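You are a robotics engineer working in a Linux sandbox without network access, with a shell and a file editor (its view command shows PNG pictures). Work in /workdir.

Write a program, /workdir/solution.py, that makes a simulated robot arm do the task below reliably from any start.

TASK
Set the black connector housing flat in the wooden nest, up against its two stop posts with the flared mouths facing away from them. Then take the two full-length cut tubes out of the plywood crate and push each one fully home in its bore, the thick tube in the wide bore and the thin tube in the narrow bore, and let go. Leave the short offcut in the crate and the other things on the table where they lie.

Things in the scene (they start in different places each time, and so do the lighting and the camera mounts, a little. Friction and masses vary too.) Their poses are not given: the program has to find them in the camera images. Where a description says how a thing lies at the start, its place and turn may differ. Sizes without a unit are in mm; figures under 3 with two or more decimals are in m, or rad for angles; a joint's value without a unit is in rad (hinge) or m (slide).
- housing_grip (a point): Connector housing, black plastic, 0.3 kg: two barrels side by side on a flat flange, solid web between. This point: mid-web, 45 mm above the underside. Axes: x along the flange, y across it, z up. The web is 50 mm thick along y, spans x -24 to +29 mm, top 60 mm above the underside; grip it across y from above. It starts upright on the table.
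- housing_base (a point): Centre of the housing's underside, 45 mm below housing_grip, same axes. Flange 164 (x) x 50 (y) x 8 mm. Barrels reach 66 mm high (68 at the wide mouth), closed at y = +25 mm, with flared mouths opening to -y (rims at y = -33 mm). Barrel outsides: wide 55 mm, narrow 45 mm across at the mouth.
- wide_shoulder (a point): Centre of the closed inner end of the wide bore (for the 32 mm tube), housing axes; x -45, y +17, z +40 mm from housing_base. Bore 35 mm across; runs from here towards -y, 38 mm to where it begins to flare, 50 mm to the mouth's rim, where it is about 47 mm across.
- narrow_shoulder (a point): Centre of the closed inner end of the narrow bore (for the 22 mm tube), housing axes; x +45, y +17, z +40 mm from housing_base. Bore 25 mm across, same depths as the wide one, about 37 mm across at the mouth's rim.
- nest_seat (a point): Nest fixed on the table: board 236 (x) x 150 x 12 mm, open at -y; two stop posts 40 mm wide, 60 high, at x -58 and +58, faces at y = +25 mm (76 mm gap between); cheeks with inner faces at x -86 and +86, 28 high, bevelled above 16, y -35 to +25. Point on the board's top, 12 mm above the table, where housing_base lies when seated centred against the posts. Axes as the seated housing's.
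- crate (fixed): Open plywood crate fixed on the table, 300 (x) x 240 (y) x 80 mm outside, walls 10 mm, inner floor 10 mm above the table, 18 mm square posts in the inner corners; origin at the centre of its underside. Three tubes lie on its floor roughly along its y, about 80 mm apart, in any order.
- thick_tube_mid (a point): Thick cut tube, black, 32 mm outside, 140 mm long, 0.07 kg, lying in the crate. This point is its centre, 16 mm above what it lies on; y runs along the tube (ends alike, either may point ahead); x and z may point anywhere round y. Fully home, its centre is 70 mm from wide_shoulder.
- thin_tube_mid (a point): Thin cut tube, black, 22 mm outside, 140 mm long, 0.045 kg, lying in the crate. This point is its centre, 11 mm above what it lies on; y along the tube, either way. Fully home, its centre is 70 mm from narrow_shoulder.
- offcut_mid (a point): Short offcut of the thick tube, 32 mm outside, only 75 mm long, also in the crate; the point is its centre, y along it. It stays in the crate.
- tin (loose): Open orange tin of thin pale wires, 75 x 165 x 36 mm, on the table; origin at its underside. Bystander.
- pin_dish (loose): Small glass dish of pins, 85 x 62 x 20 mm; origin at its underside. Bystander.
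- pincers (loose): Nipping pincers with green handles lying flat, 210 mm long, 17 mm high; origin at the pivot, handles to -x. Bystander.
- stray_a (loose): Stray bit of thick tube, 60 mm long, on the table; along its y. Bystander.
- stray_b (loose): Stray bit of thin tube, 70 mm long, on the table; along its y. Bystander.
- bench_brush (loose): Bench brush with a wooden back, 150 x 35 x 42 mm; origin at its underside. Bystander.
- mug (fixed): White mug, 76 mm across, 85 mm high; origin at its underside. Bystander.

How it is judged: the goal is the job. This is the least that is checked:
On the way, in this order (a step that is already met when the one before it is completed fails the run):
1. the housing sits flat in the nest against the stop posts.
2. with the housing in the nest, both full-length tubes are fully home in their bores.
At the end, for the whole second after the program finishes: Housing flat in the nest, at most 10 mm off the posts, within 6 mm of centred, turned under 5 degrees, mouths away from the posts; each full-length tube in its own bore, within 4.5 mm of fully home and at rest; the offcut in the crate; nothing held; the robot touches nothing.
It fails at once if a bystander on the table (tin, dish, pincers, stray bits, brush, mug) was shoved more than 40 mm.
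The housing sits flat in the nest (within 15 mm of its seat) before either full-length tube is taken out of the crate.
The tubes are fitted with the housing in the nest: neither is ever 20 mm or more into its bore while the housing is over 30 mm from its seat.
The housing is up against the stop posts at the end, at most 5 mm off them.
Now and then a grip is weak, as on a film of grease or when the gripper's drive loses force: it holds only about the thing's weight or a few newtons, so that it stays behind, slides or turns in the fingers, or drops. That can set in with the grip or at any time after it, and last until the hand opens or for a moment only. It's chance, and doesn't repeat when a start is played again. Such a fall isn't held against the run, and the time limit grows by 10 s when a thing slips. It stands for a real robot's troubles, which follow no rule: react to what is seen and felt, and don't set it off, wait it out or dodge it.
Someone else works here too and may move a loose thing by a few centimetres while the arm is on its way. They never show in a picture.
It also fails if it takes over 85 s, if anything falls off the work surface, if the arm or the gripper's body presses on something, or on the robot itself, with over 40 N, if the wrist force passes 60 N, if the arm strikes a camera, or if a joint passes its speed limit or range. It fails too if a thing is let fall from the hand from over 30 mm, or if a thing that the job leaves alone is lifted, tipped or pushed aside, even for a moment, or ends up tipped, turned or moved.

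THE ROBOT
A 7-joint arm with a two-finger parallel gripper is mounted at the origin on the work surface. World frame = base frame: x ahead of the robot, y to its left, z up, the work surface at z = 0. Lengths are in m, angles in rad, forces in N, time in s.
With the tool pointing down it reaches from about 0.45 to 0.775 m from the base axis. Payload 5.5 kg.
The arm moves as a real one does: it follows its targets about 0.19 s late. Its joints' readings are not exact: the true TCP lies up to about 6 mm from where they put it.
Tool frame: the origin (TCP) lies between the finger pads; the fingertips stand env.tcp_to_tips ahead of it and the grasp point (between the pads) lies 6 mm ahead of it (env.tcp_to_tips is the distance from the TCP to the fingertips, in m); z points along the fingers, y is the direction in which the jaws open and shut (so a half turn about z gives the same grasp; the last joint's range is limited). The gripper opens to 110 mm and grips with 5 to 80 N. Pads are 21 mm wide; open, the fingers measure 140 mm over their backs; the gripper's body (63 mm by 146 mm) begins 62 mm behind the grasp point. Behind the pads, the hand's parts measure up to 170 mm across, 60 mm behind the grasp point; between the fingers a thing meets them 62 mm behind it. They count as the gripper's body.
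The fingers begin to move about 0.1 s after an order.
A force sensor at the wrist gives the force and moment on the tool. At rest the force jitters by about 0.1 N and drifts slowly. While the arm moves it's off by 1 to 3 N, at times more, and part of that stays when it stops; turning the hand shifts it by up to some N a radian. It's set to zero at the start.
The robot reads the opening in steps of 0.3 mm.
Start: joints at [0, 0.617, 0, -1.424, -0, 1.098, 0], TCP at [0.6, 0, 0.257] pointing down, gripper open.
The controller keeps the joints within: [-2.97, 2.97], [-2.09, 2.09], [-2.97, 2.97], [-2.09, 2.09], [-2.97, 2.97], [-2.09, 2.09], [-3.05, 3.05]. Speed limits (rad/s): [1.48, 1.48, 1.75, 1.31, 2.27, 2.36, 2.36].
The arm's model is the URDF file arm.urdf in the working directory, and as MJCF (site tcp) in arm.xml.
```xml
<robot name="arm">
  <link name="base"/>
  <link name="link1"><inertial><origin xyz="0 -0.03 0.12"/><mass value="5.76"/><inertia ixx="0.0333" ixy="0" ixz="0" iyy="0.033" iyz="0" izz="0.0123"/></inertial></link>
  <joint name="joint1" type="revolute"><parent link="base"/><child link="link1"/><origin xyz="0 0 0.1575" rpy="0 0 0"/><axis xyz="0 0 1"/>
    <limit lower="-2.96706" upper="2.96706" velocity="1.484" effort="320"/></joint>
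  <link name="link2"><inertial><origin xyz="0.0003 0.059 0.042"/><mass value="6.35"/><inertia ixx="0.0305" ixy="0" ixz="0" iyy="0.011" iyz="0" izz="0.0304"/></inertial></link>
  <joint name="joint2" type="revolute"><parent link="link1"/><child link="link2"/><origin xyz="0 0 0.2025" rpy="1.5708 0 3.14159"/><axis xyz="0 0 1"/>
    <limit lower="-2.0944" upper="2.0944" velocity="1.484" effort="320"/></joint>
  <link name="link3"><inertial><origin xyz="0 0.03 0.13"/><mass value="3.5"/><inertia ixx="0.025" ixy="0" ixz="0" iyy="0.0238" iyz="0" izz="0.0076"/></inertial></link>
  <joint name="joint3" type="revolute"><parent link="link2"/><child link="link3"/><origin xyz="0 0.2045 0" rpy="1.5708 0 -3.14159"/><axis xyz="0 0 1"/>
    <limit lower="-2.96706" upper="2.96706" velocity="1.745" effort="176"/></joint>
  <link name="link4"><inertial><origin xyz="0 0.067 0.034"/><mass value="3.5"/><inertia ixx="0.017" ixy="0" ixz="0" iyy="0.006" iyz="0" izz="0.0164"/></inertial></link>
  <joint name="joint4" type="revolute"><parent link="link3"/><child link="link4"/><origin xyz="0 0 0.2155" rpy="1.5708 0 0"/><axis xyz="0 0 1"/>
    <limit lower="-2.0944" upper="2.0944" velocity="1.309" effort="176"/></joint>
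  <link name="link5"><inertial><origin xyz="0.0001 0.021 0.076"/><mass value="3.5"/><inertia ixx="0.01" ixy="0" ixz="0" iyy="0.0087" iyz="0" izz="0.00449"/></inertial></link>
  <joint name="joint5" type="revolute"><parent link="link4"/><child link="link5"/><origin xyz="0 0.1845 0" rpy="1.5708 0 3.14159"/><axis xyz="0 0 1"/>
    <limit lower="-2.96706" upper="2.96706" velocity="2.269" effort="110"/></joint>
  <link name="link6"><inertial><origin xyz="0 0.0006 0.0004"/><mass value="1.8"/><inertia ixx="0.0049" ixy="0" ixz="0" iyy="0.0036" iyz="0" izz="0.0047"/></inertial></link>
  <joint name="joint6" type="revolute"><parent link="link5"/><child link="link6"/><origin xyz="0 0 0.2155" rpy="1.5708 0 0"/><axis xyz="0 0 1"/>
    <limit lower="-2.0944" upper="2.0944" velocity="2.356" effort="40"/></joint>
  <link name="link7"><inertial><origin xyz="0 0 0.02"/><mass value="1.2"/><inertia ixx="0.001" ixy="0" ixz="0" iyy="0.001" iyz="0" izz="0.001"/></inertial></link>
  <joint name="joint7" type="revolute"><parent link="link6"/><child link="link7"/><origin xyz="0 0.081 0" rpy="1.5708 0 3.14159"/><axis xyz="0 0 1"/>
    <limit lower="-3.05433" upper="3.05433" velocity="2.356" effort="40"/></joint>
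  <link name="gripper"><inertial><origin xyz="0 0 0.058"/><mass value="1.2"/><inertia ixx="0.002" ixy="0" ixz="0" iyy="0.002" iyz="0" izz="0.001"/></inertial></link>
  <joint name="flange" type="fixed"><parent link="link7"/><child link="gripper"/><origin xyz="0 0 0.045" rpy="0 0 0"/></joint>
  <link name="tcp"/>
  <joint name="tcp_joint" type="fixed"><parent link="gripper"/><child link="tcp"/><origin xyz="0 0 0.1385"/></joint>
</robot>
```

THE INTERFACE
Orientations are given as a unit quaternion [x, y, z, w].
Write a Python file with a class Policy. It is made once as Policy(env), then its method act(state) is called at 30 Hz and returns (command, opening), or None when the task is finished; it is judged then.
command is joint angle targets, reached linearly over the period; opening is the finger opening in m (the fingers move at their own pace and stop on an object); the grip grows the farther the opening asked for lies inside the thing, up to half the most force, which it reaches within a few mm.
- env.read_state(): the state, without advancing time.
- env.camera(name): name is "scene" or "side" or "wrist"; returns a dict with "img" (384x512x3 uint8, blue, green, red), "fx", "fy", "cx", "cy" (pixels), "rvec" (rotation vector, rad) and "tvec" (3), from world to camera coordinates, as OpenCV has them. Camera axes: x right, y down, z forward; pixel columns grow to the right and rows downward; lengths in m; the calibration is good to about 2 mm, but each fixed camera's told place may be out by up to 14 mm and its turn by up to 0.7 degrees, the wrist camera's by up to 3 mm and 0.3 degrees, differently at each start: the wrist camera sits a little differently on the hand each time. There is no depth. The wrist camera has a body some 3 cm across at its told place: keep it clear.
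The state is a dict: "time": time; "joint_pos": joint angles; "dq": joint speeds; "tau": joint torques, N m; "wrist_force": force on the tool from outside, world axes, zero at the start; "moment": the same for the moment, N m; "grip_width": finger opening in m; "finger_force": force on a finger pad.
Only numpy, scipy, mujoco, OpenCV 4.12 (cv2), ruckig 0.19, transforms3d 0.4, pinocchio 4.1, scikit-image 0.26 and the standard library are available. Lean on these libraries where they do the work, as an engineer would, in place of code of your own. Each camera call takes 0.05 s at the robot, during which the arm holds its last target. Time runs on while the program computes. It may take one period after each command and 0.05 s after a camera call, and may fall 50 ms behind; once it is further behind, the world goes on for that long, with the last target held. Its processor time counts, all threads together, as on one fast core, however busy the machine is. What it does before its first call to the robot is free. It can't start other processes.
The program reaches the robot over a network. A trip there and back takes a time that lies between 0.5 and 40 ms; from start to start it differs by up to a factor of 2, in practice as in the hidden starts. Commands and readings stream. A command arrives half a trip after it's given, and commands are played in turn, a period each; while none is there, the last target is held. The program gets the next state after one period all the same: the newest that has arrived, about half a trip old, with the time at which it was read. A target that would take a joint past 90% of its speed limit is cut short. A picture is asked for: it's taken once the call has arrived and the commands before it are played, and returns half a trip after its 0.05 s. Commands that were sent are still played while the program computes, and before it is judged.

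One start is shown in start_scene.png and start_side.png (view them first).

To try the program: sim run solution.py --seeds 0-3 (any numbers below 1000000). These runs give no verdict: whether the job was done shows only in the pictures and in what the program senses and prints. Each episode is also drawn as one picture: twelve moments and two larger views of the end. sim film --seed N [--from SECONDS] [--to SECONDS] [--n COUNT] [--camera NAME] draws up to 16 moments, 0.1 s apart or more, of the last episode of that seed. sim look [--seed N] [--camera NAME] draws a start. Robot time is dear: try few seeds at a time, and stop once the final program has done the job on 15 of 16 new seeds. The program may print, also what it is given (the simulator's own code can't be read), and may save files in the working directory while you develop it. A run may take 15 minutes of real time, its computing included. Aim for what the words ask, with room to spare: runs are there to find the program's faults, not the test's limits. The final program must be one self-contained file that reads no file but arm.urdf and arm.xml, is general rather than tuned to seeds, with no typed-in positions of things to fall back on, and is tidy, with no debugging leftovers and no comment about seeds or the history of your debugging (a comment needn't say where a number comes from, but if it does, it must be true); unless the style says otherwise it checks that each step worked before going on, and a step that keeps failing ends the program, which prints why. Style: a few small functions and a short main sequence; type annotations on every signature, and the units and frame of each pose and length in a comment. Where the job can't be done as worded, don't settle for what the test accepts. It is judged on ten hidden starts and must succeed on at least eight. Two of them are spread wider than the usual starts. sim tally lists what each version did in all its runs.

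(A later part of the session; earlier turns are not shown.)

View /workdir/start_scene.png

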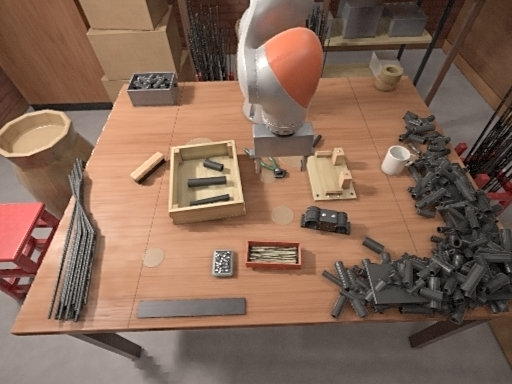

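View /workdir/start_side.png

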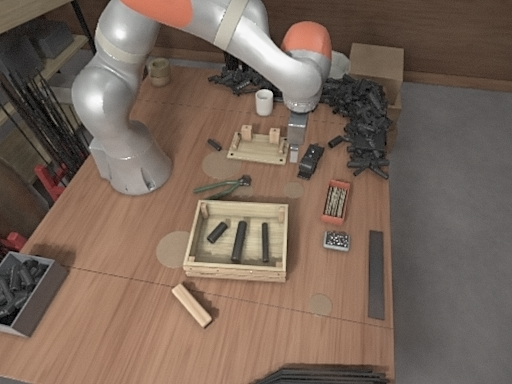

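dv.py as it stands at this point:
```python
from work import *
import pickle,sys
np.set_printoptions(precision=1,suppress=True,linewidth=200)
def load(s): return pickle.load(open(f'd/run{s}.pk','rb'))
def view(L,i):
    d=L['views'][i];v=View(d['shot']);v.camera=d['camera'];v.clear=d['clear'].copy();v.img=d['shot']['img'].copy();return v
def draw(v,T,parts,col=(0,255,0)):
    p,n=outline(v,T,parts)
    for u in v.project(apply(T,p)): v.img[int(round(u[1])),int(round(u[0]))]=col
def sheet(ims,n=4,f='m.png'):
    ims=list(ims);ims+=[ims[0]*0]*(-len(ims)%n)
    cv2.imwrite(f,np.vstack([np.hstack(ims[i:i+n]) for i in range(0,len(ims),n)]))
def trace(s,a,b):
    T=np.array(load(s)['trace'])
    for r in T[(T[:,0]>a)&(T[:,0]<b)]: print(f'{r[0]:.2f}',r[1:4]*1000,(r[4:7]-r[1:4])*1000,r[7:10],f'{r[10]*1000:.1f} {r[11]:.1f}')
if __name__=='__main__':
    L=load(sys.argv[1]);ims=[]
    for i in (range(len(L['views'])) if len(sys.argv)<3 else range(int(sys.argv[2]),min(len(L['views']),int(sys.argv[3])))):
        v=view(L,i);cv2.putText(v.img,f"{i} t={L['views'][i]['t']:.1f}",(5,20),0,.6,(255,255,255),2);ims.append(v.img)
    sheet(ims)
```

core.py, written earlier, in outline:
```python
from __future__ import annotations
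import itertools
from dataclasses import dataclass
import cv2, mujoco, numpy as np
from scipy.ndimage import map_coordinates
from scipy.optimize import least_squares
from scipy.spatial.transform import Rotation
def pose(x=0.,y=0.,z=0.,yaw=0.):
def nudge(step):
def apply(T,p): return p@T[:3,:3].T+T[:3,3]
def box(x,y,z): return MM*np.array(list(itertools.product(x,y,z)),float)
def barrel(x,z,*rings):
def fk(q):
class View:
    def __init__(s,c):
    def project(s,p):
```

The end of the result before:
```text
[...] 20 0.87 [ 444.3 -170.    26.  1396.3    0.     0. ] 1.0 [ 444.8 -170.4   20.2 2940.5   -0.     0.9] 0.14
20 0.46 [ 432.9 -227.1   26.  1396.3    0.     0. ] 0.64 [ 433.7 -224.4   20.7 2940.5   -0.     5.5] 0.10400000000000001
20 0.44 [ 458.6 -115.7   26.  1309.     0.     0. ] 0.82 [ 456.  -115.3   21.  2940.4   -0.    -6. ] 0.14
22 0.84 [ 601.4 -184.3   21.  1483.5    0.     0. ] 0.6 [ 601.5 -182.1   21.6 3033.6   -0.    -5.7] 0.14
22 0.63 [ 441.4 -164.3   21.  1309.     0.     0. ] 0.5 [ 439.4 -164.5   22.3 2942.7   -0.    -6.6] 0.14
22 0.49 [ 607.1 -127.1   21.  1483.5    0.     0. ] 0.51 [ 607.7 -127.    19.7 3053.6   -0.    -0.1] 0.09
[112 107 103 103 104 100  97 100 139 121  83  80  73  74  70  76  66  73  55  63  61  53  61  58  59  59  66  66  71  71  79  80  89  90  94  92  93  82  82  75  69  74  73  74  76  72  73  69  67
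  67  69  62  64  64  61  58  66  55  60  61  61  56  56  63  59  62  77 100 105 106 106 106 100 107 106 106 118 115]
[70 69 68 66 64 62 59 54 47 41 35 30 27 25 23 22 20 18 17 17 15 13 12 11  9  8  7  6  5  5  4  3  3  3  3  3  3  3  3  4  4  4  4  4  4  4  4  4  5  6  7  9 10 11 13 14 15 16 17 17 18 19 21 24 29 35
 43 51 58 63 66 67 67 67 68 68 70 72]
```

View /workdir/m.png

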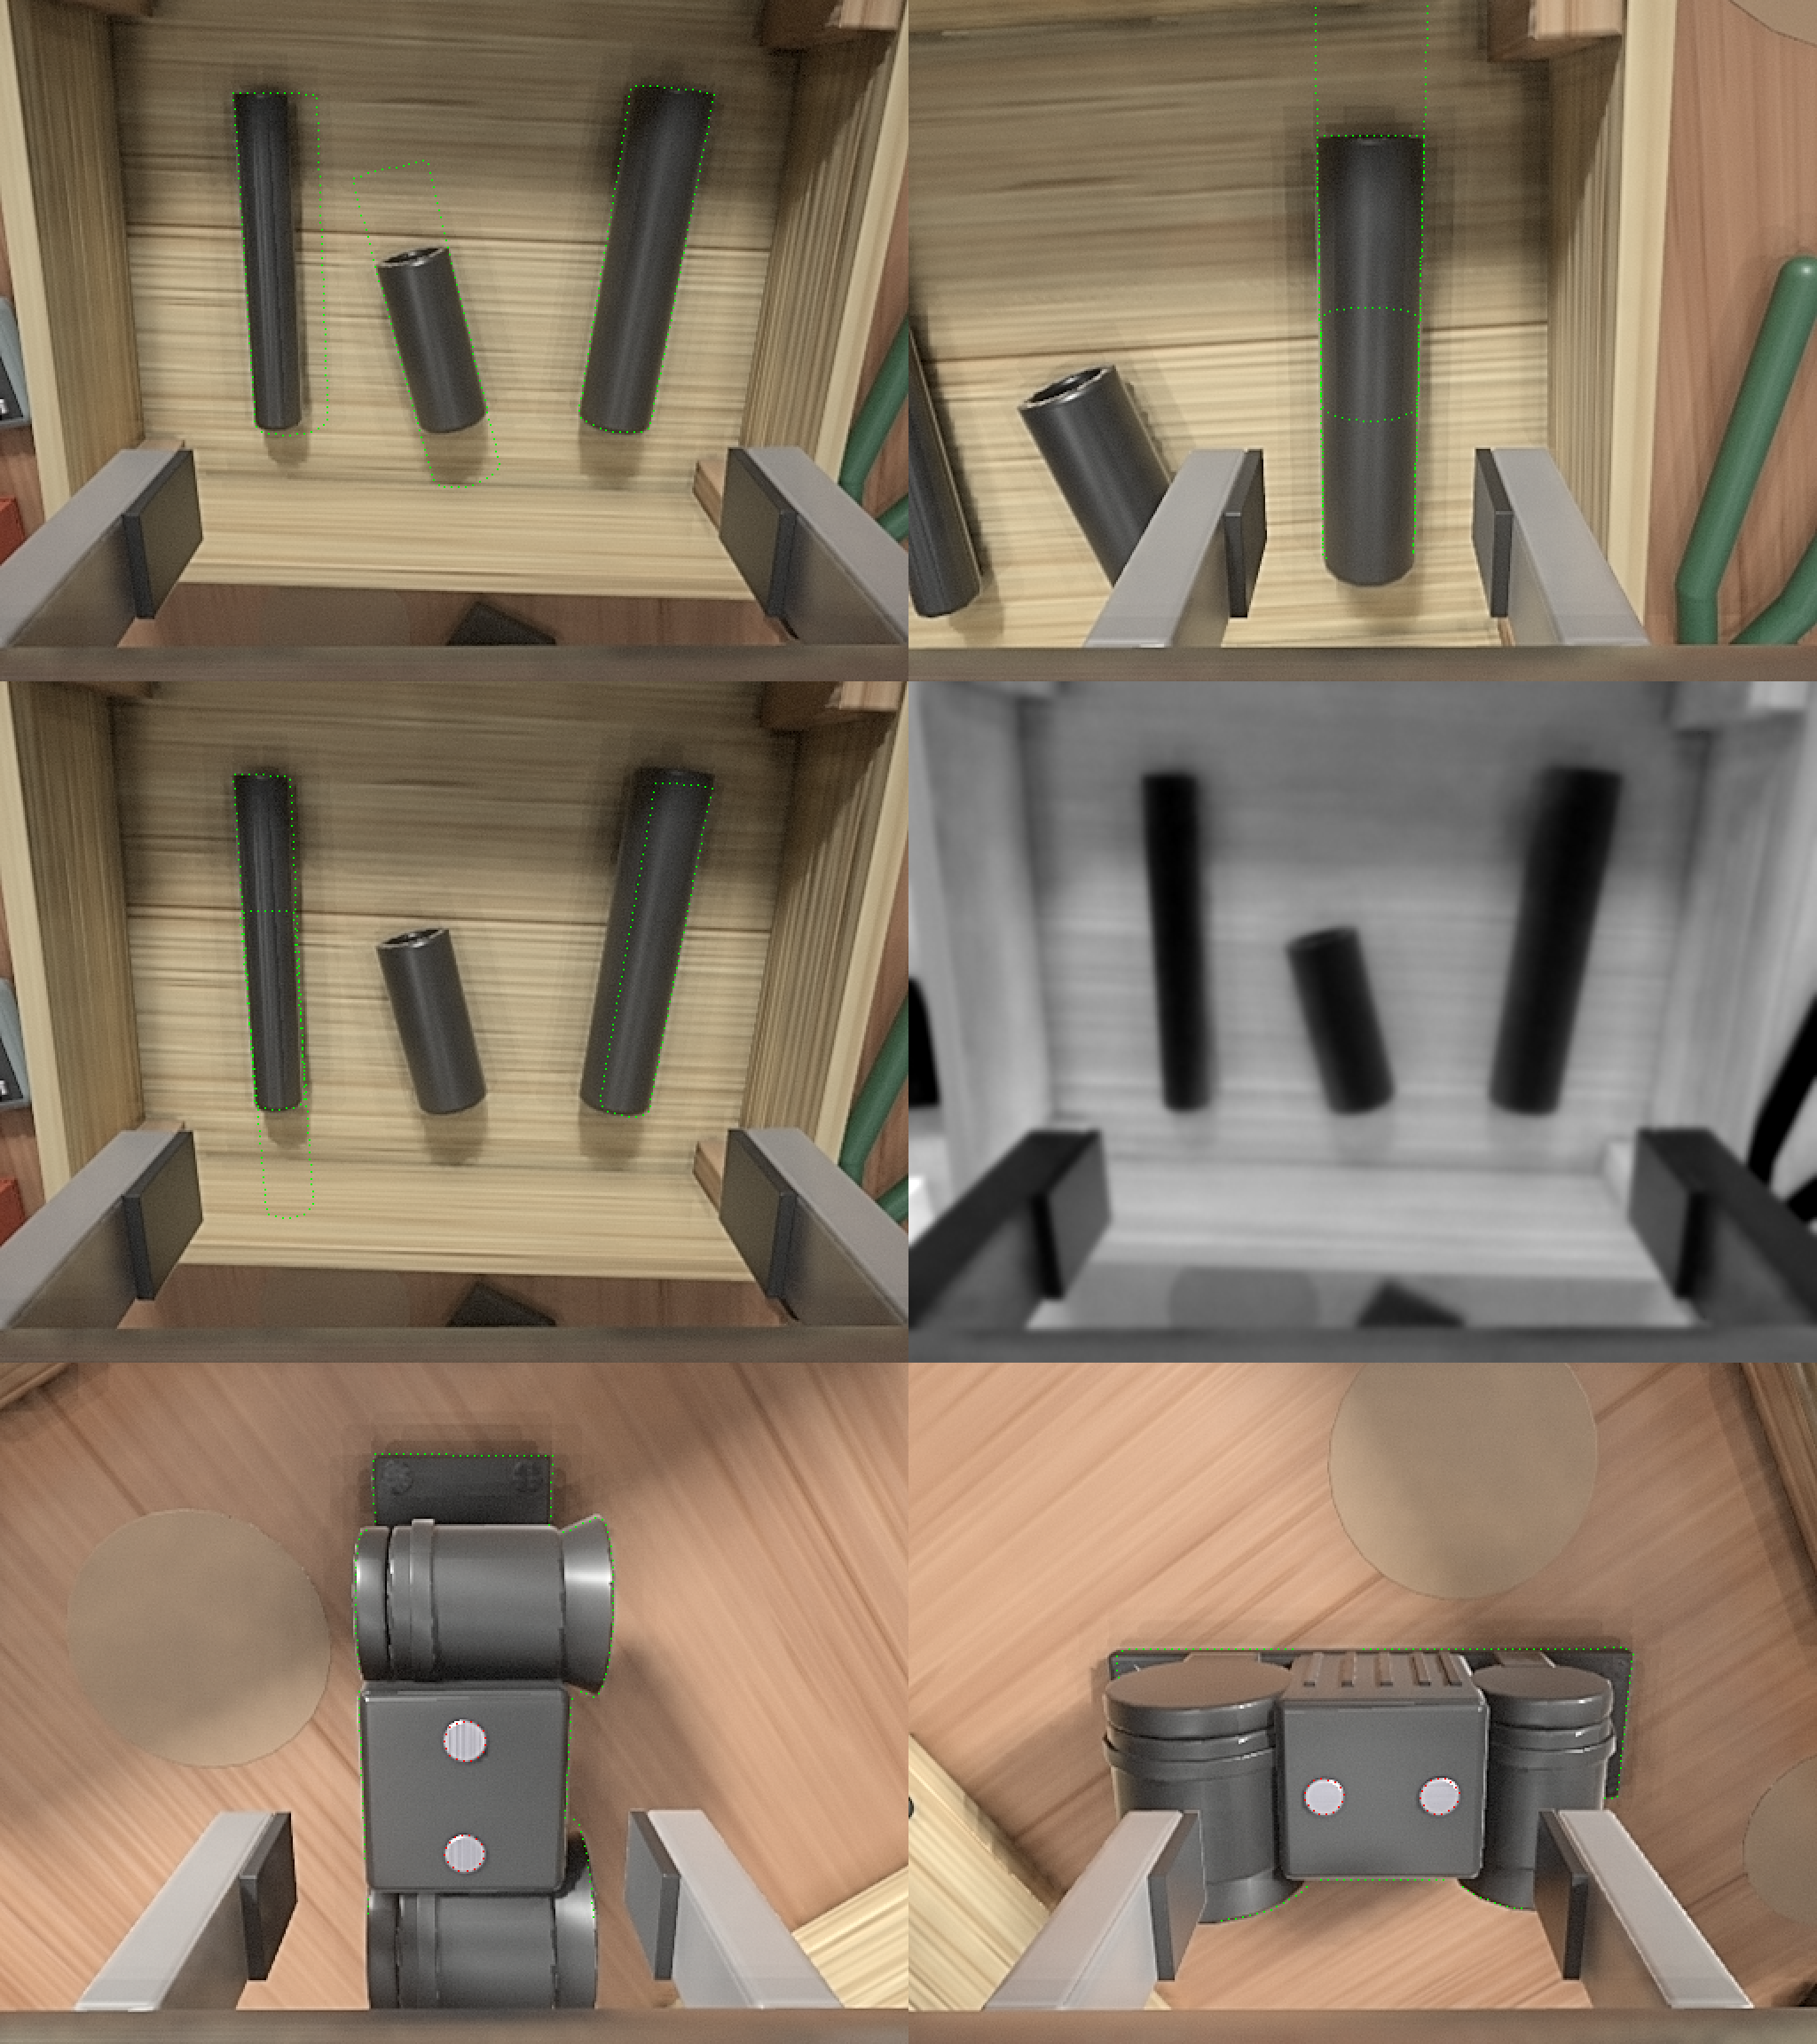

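```bash
cd /workdir; cat > t3.py <<'E'
from dv import *
np.set_printoptions(precision=2)
L=load(4)
for i,tb,g in ((19,0,(.4445,-.170,2.945)),(20,0,(.4445,-.170,2.945)),(21,0,(.4445,-.170,2.945)),(22,1,(.6015,-.182,3.03)),(19,1,(.6015,-.182,3.03))):
    v=view(L,i);tube=TUBES[tb];f=pose(g[0],g[1],.0135+tube.radius,g[2])
    for k in range(3):
        p,n=outline(v,f,tube.parts);u=v.project(apply(f,p));o,s=edge_offsets(v.bright,u,n,5)
        G=[(abs(p[:,1])<.06)&(p[:,0]>0),(abs(p[:,1])<.06)&(p[:,0]<0),p[:,1]>.0699,p[:,1]<-.0699]
        m=np.array([np.median(o[a]) if a.any() else np.nan for a in G]);sc=(v.camera[2,3]-f[2,3])/420
        f=f@pose((m[0]-m[1])/2*sc,np.nan_to_num(m[2]-m[3])/2*sc)
    print(i,tb,m,m*sc*1000,[np.median(s[a]).round(2) for a in G if a.any()])
# rivet triangulation
obs=[]
for i in range(11,19):
    v=view(L,i);h=see_housing(v);sp=rivet_spots(v);r=v.project(apply(h,RIVETS));obs.append((v,sp[norm(r[:,None]-sp,axis=2).argmin(1)]))
r=least_squares(lambda x:np.concatenate([(v.project(x.reshape(2,3))-s).ravel() for v,s in obs]),apply(h,RIVETS).ravel());P=r.x.reshape(2,3);print(P*1000,norm(P[0]-P[1]),r.fun)
for v,s in obs: q=v.on_plane(s,P[:,2].mean());print(norm(q[0]-q[1])*1000,q.mean(0)*1000)
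ims=[]
for i in (12,14,15,16,17,13):
    v=view(L,i);q=v.on_plane(obs[i-11][1],P[:,2].mean());h=pose(*q.mean(0)[:2],.0034,np.arctan2(*(q[1]-q[0])[1::-1]))@pose(-.0025)
    im=cv2.resize(v.img,None,fx=3,fy=3,interpolation=cv2.INTER_CUBIC)
    for part in HOUSING:
        hull=cv2.convexHull(np.rint(v.project(apply(h,part))*3+1).astype(np.int32));cv2.polylines(im,[hull],True,(0,255,0))
    ims.append(im[100:1100,290:1290])
sheet(ims[:2]+ims[3:5],2)
E
python t3.py
```

View /workdir/m.png

```text
19 0 [-0.76 -0.78 -0.53 -0.51] [-0.56 -0.57 -0.39 -0.37] [np.float64(0.21), np.float64(0.16), np.float64(0.06), np.float64(0.16)]
20 0 [-1.25 -1.27  0.97   nan] [-0.66 -0.67  0.51   nan] [np.float64(0.12), np.float64(0.19), np.float64(0.09)]
21 0 [-1.7  -1.7   1.22   nan] [-0.7 -0.7  0.5  nan] [np.float64(0.11), np.float64(0.16), np.float64(0.09)]
22 1 [ 1.47  1.48 -0.27 -0.47] [ 1.09  1.1  -0.2  -0.35] [np.float64(0.14), np.float64(0.26), np.float64(0.06), np.float64(0.16)]
19 1 [ 1.5   1.45 -0.09 -0.2 ] [ 1.11  1.08 -0.07 -0.15] [np.float64(0.14), np.float64(0.26), np.float64(0.06), np.float64(0.16)]
[[561.71  96.55  63.63]
 [544.72  72.85  63.6 ]] 0.029162490562567662 [-0.35 -0.32 -0.38 -0.29 -0.26  0.05 -0.32  0.06  0.65 -0.12  0.56 -0.14  0.11 -0.15  0.14 -0.04  0.17  0.53  0.34  0.46  0.15  0.07  0.13  0.02  0.24  0.02  0.22 -0.1  -0.36  0.01 -0.35  0.12]
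29.141786774355495 [553.39  84.45  63.62]
29.172797824022084 [553.1   84.75  63.62]
29.155976674332464 [553.58  84.54  63.62]
29.147151590085755 [553.21  84.77  63.62]
29.036711434247913 [553.58  84.64  63.62]
29.151170724949175 [553.16  84.66  63.62]
29.20977440620121 [553.12  84.74  63.62]
29.22204539483646 [553.08  84.77  63.62]
```

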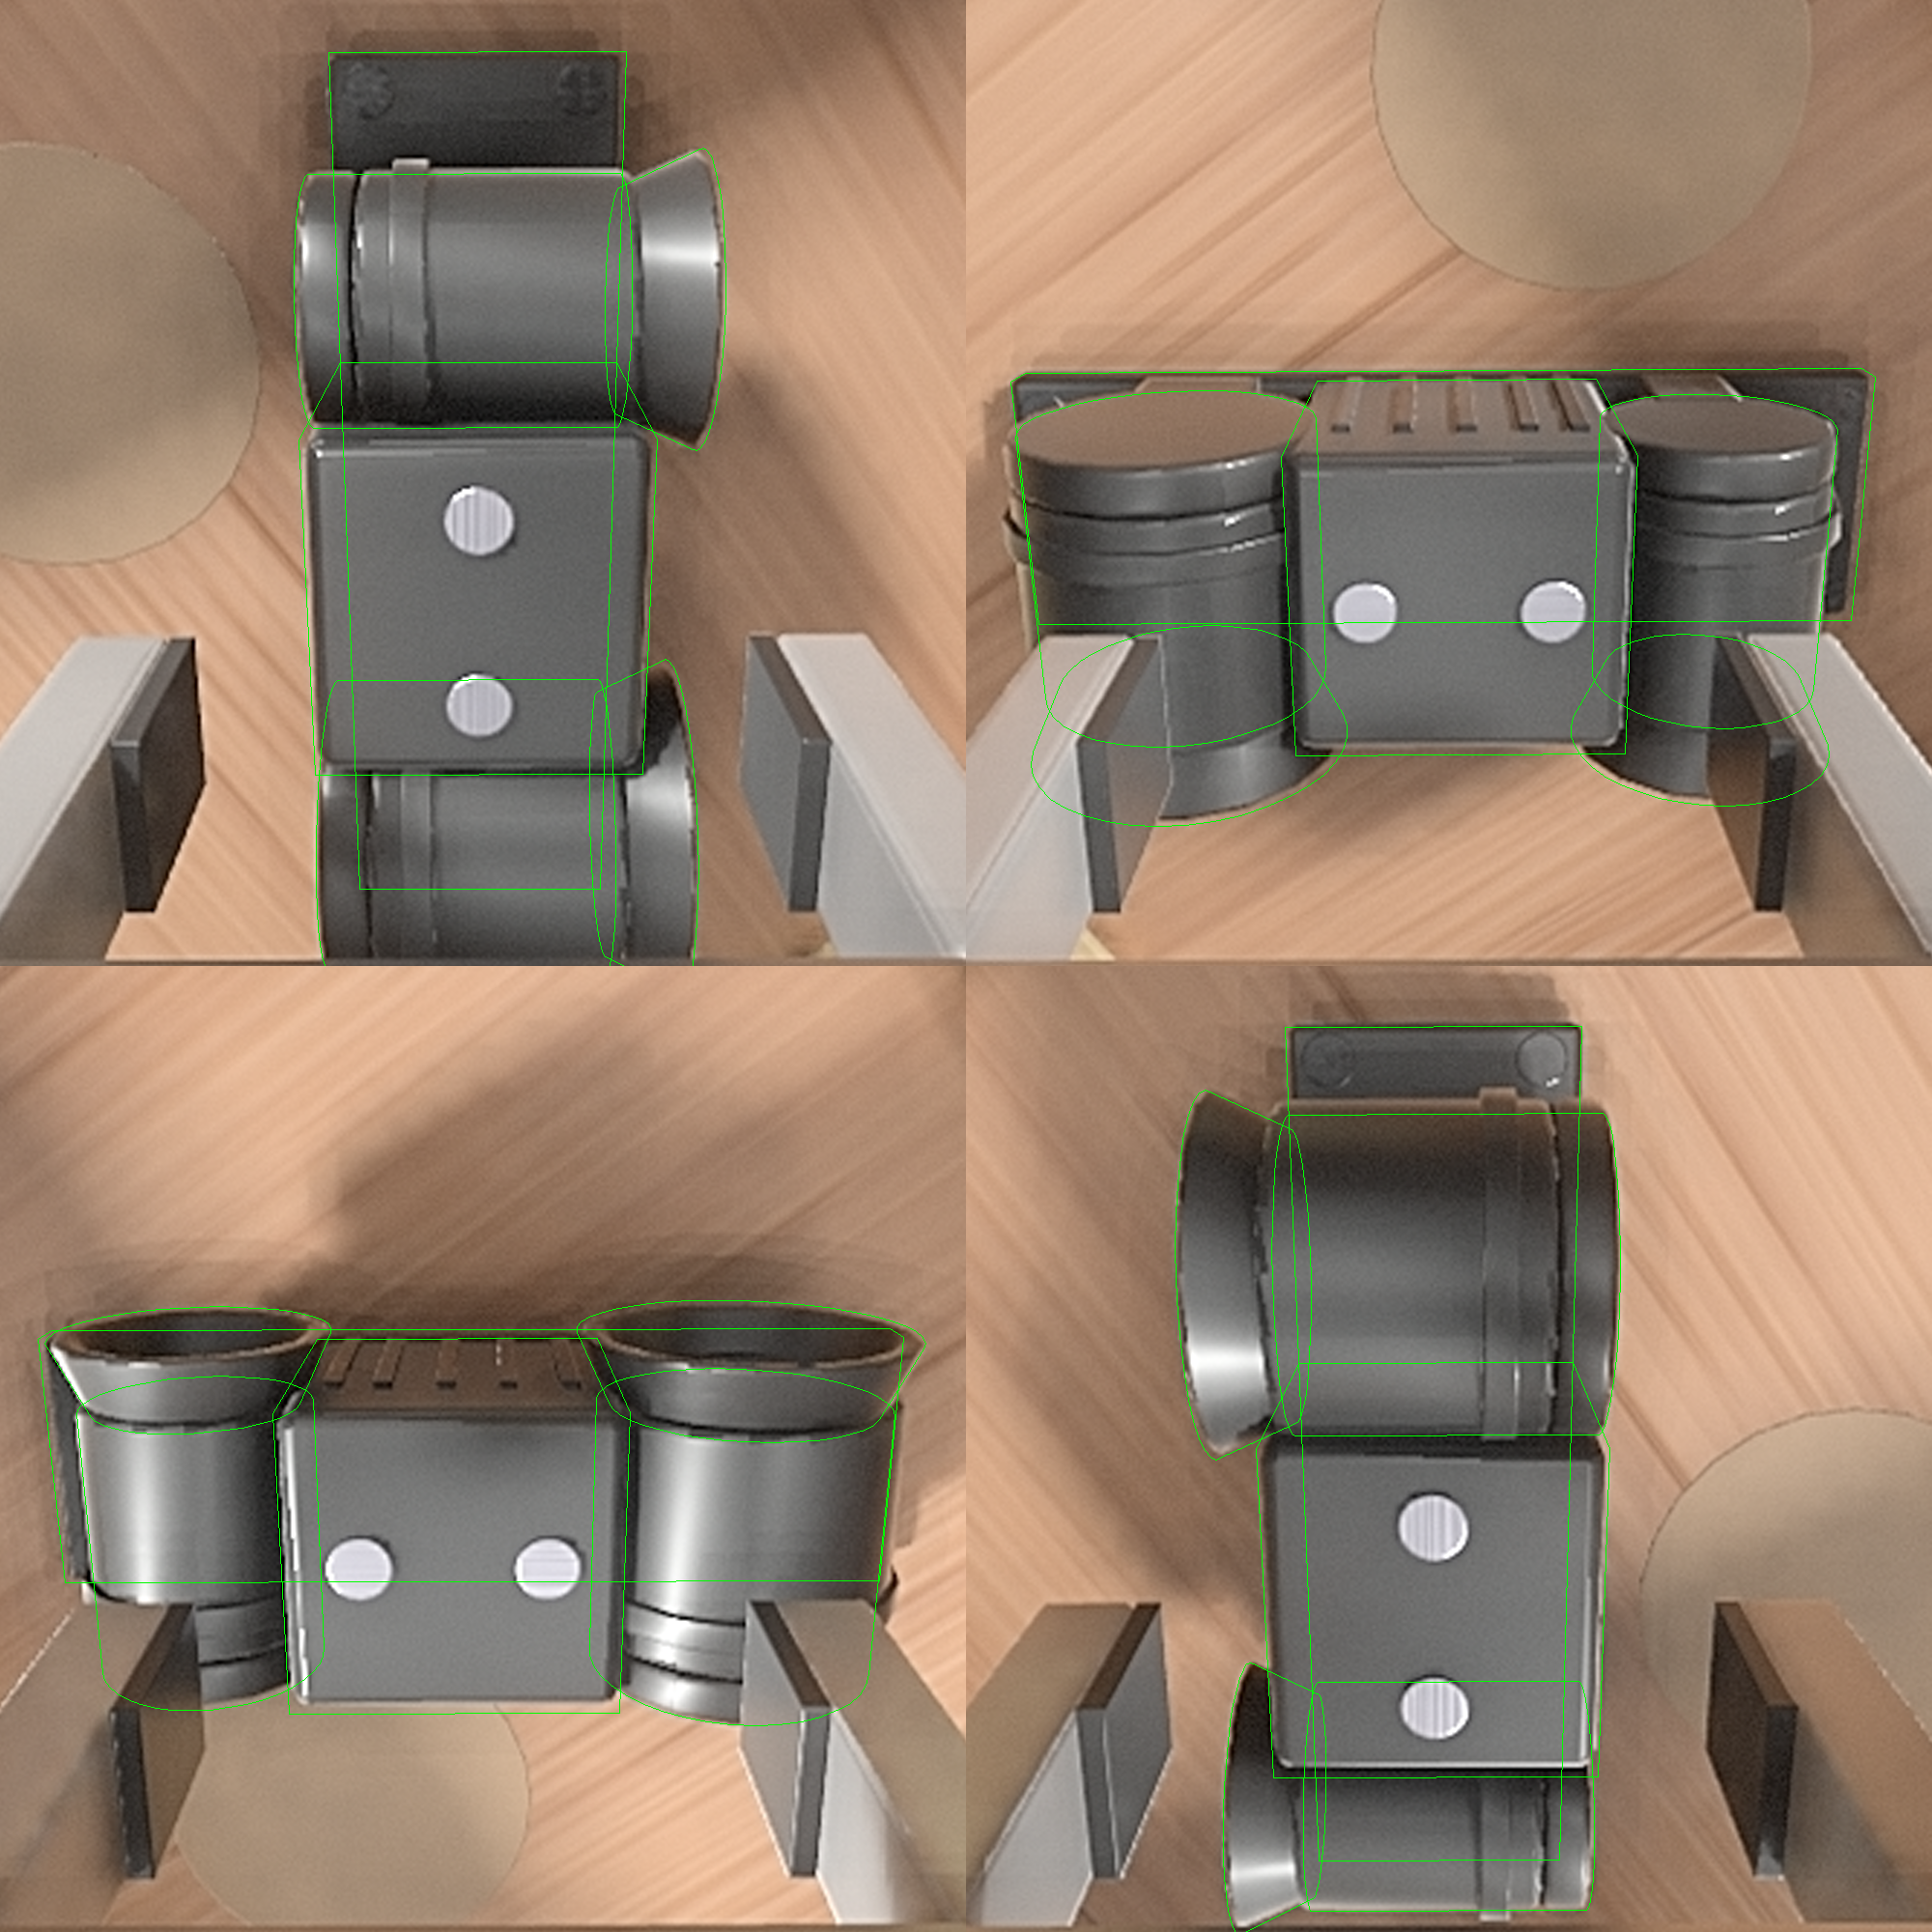

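```bash
cd /workdir; cat > t4.py <<'E'
from dv import *
import glob
from core import fk
np.set_printoptions(precision=2)
H=lambda q: fk(q)@pose(z=.006,pitch=np.pi)
ims=[]
for f in sorted(glob.glob('d/cap*')):
    C=pickle.load(open(f,'rb'));m=calibrate_mount(View(C[2]),H(C[2]['q']),.1104)
    def V(i):
        v=View(C[i]);h=H(C[i]['q']);v.camera=h@m;v.ignore(h,finger_boxes(.1104,15,75));v.img=C[i]['img'].copy();return v
    n=see_nest(V(3));dz=0 if n is None else n[2,3]-.012;print('dz',dz,n is None)
    for i in (2,3):
        v=V(i);sp=rivet_spots(v);q=v.on_plane(sp,.0602+dz);print('riv',len(q),len(q)==2 and norm(q[0]-q[1])*1000)
    v=V(5)
    for pl,sc in find_rectangles([(v,v.dark)],.024,np.array([.53,-.27]),.2,(.14,.027),3):
      for tube in TUBES:
        f=pose(z=-.014+tube.radius+dz)@pl@pose(yaw=np.pi/2)
        f,_=fit_tube(v,tube,f,(.005,.005,1e-5,.05,1e-5,1e-5))
        for k in range(4):
            p,n=outline(v,f,tube.parts);u=v.project(apply(f,p));o,s=edge_offsets(v.bright,u,n,5)
            G=[(abs(p[:,1])<.06)&(p[:,0]>0),(abs(p[:,1])<.06)&(p[:,0]<0),p[:,1]>.0699,p[:,1]<-.0699]
            mm=np.array([np.median(o[a]) if a.any() else np.nan for a in G]);s_=(v.camera[2,3]-f[2,3])/420
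            f=f@pose((mm[0]-mm[1])/2*s_,np.nan_to_num(mm[2]-mm[3])/2*s_)
        print(round(sc,2),tube.name,mm*s_*1000)
    ims.append(cv2.resize(v.img[60:,150:],None,fx=2.6,fy=2.6,interpolation=cv2.INTER_CUBIC))
sheet(ims,2)
E
python t4.py 2>&1 | grep -v Warn
```

View /workdir/m.png

```text
dz 0.0016931823928316766 False
riv 3 False
riv 3 False
0.73 thick tube [-3.19 -2.7  -0.88 -1.25]
0.73 thin tube [-0.48 -0.49 -0.45 -0.45]
0.7 thick tube [-0.42 -0.4  -0.95 -0.96]
0.7 thin tube [3.04 3.32 0.77 0.64]
0.68 thick tube [-1.39 -1.39 -0.01   nan]
0.68 thin tube [-1.8  -1.75 -0.25   nan]
dz 0.001755601662983117 False
riv 2 29.10725080790254
riv 3 False
0.67 thick tube [-0.96  3.35 -2.24 -2.41]
0.67 thin tube [-0.75 -0.75  0.1   0.1 ]
0.47 thick tube [-0.71 -0.56  0.11  0.12]
0.47 thin tube [1.42 1.34 1.34 1.34]
0.39 thick tube [ 1.58  1.49 -1.08  0.05]
0.39 thin tube [-0.64 -0.64 -0.45 -0.44]
dz 0.0008386332949725257 False
riv 3 False
riv 2 29.37635369758875
0.73 thick tube [ 3.15 -0.01 -1.14 -0.52]
0.73 thin tube [-0.52 -0.53 -0.15 -0.12]
0.48 thick tube [-1.24 -1.24 -1.92   nan]
0.48 thin tube [-2.46 -2.48 -0.92   nan]
0.48 thick tube [-0.11 -0.11   nan -0.18]
0.48 thin tube [3.92 4.27  nan 0.3 ]
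dz 0.004511630235681116 False
riv 2 27.85799913117711
riv 2 28.85597747458972
0.76 thick tube [-0.45 -0.47 -0.97 -0.9 ]
0.76 thin tube [3.54 3.55 1.34 1.35]
0.72 thick tube [-0.9  -0.9  -3.56 -3.22]
0.72 thin tube [-0.58 -0.61 -0.47 -0.49]
0.49 thick tube [ 0.33  0.33   nan -0.13]
0.49 thin tube [ 1.94  1.95   nan -0.07]
```

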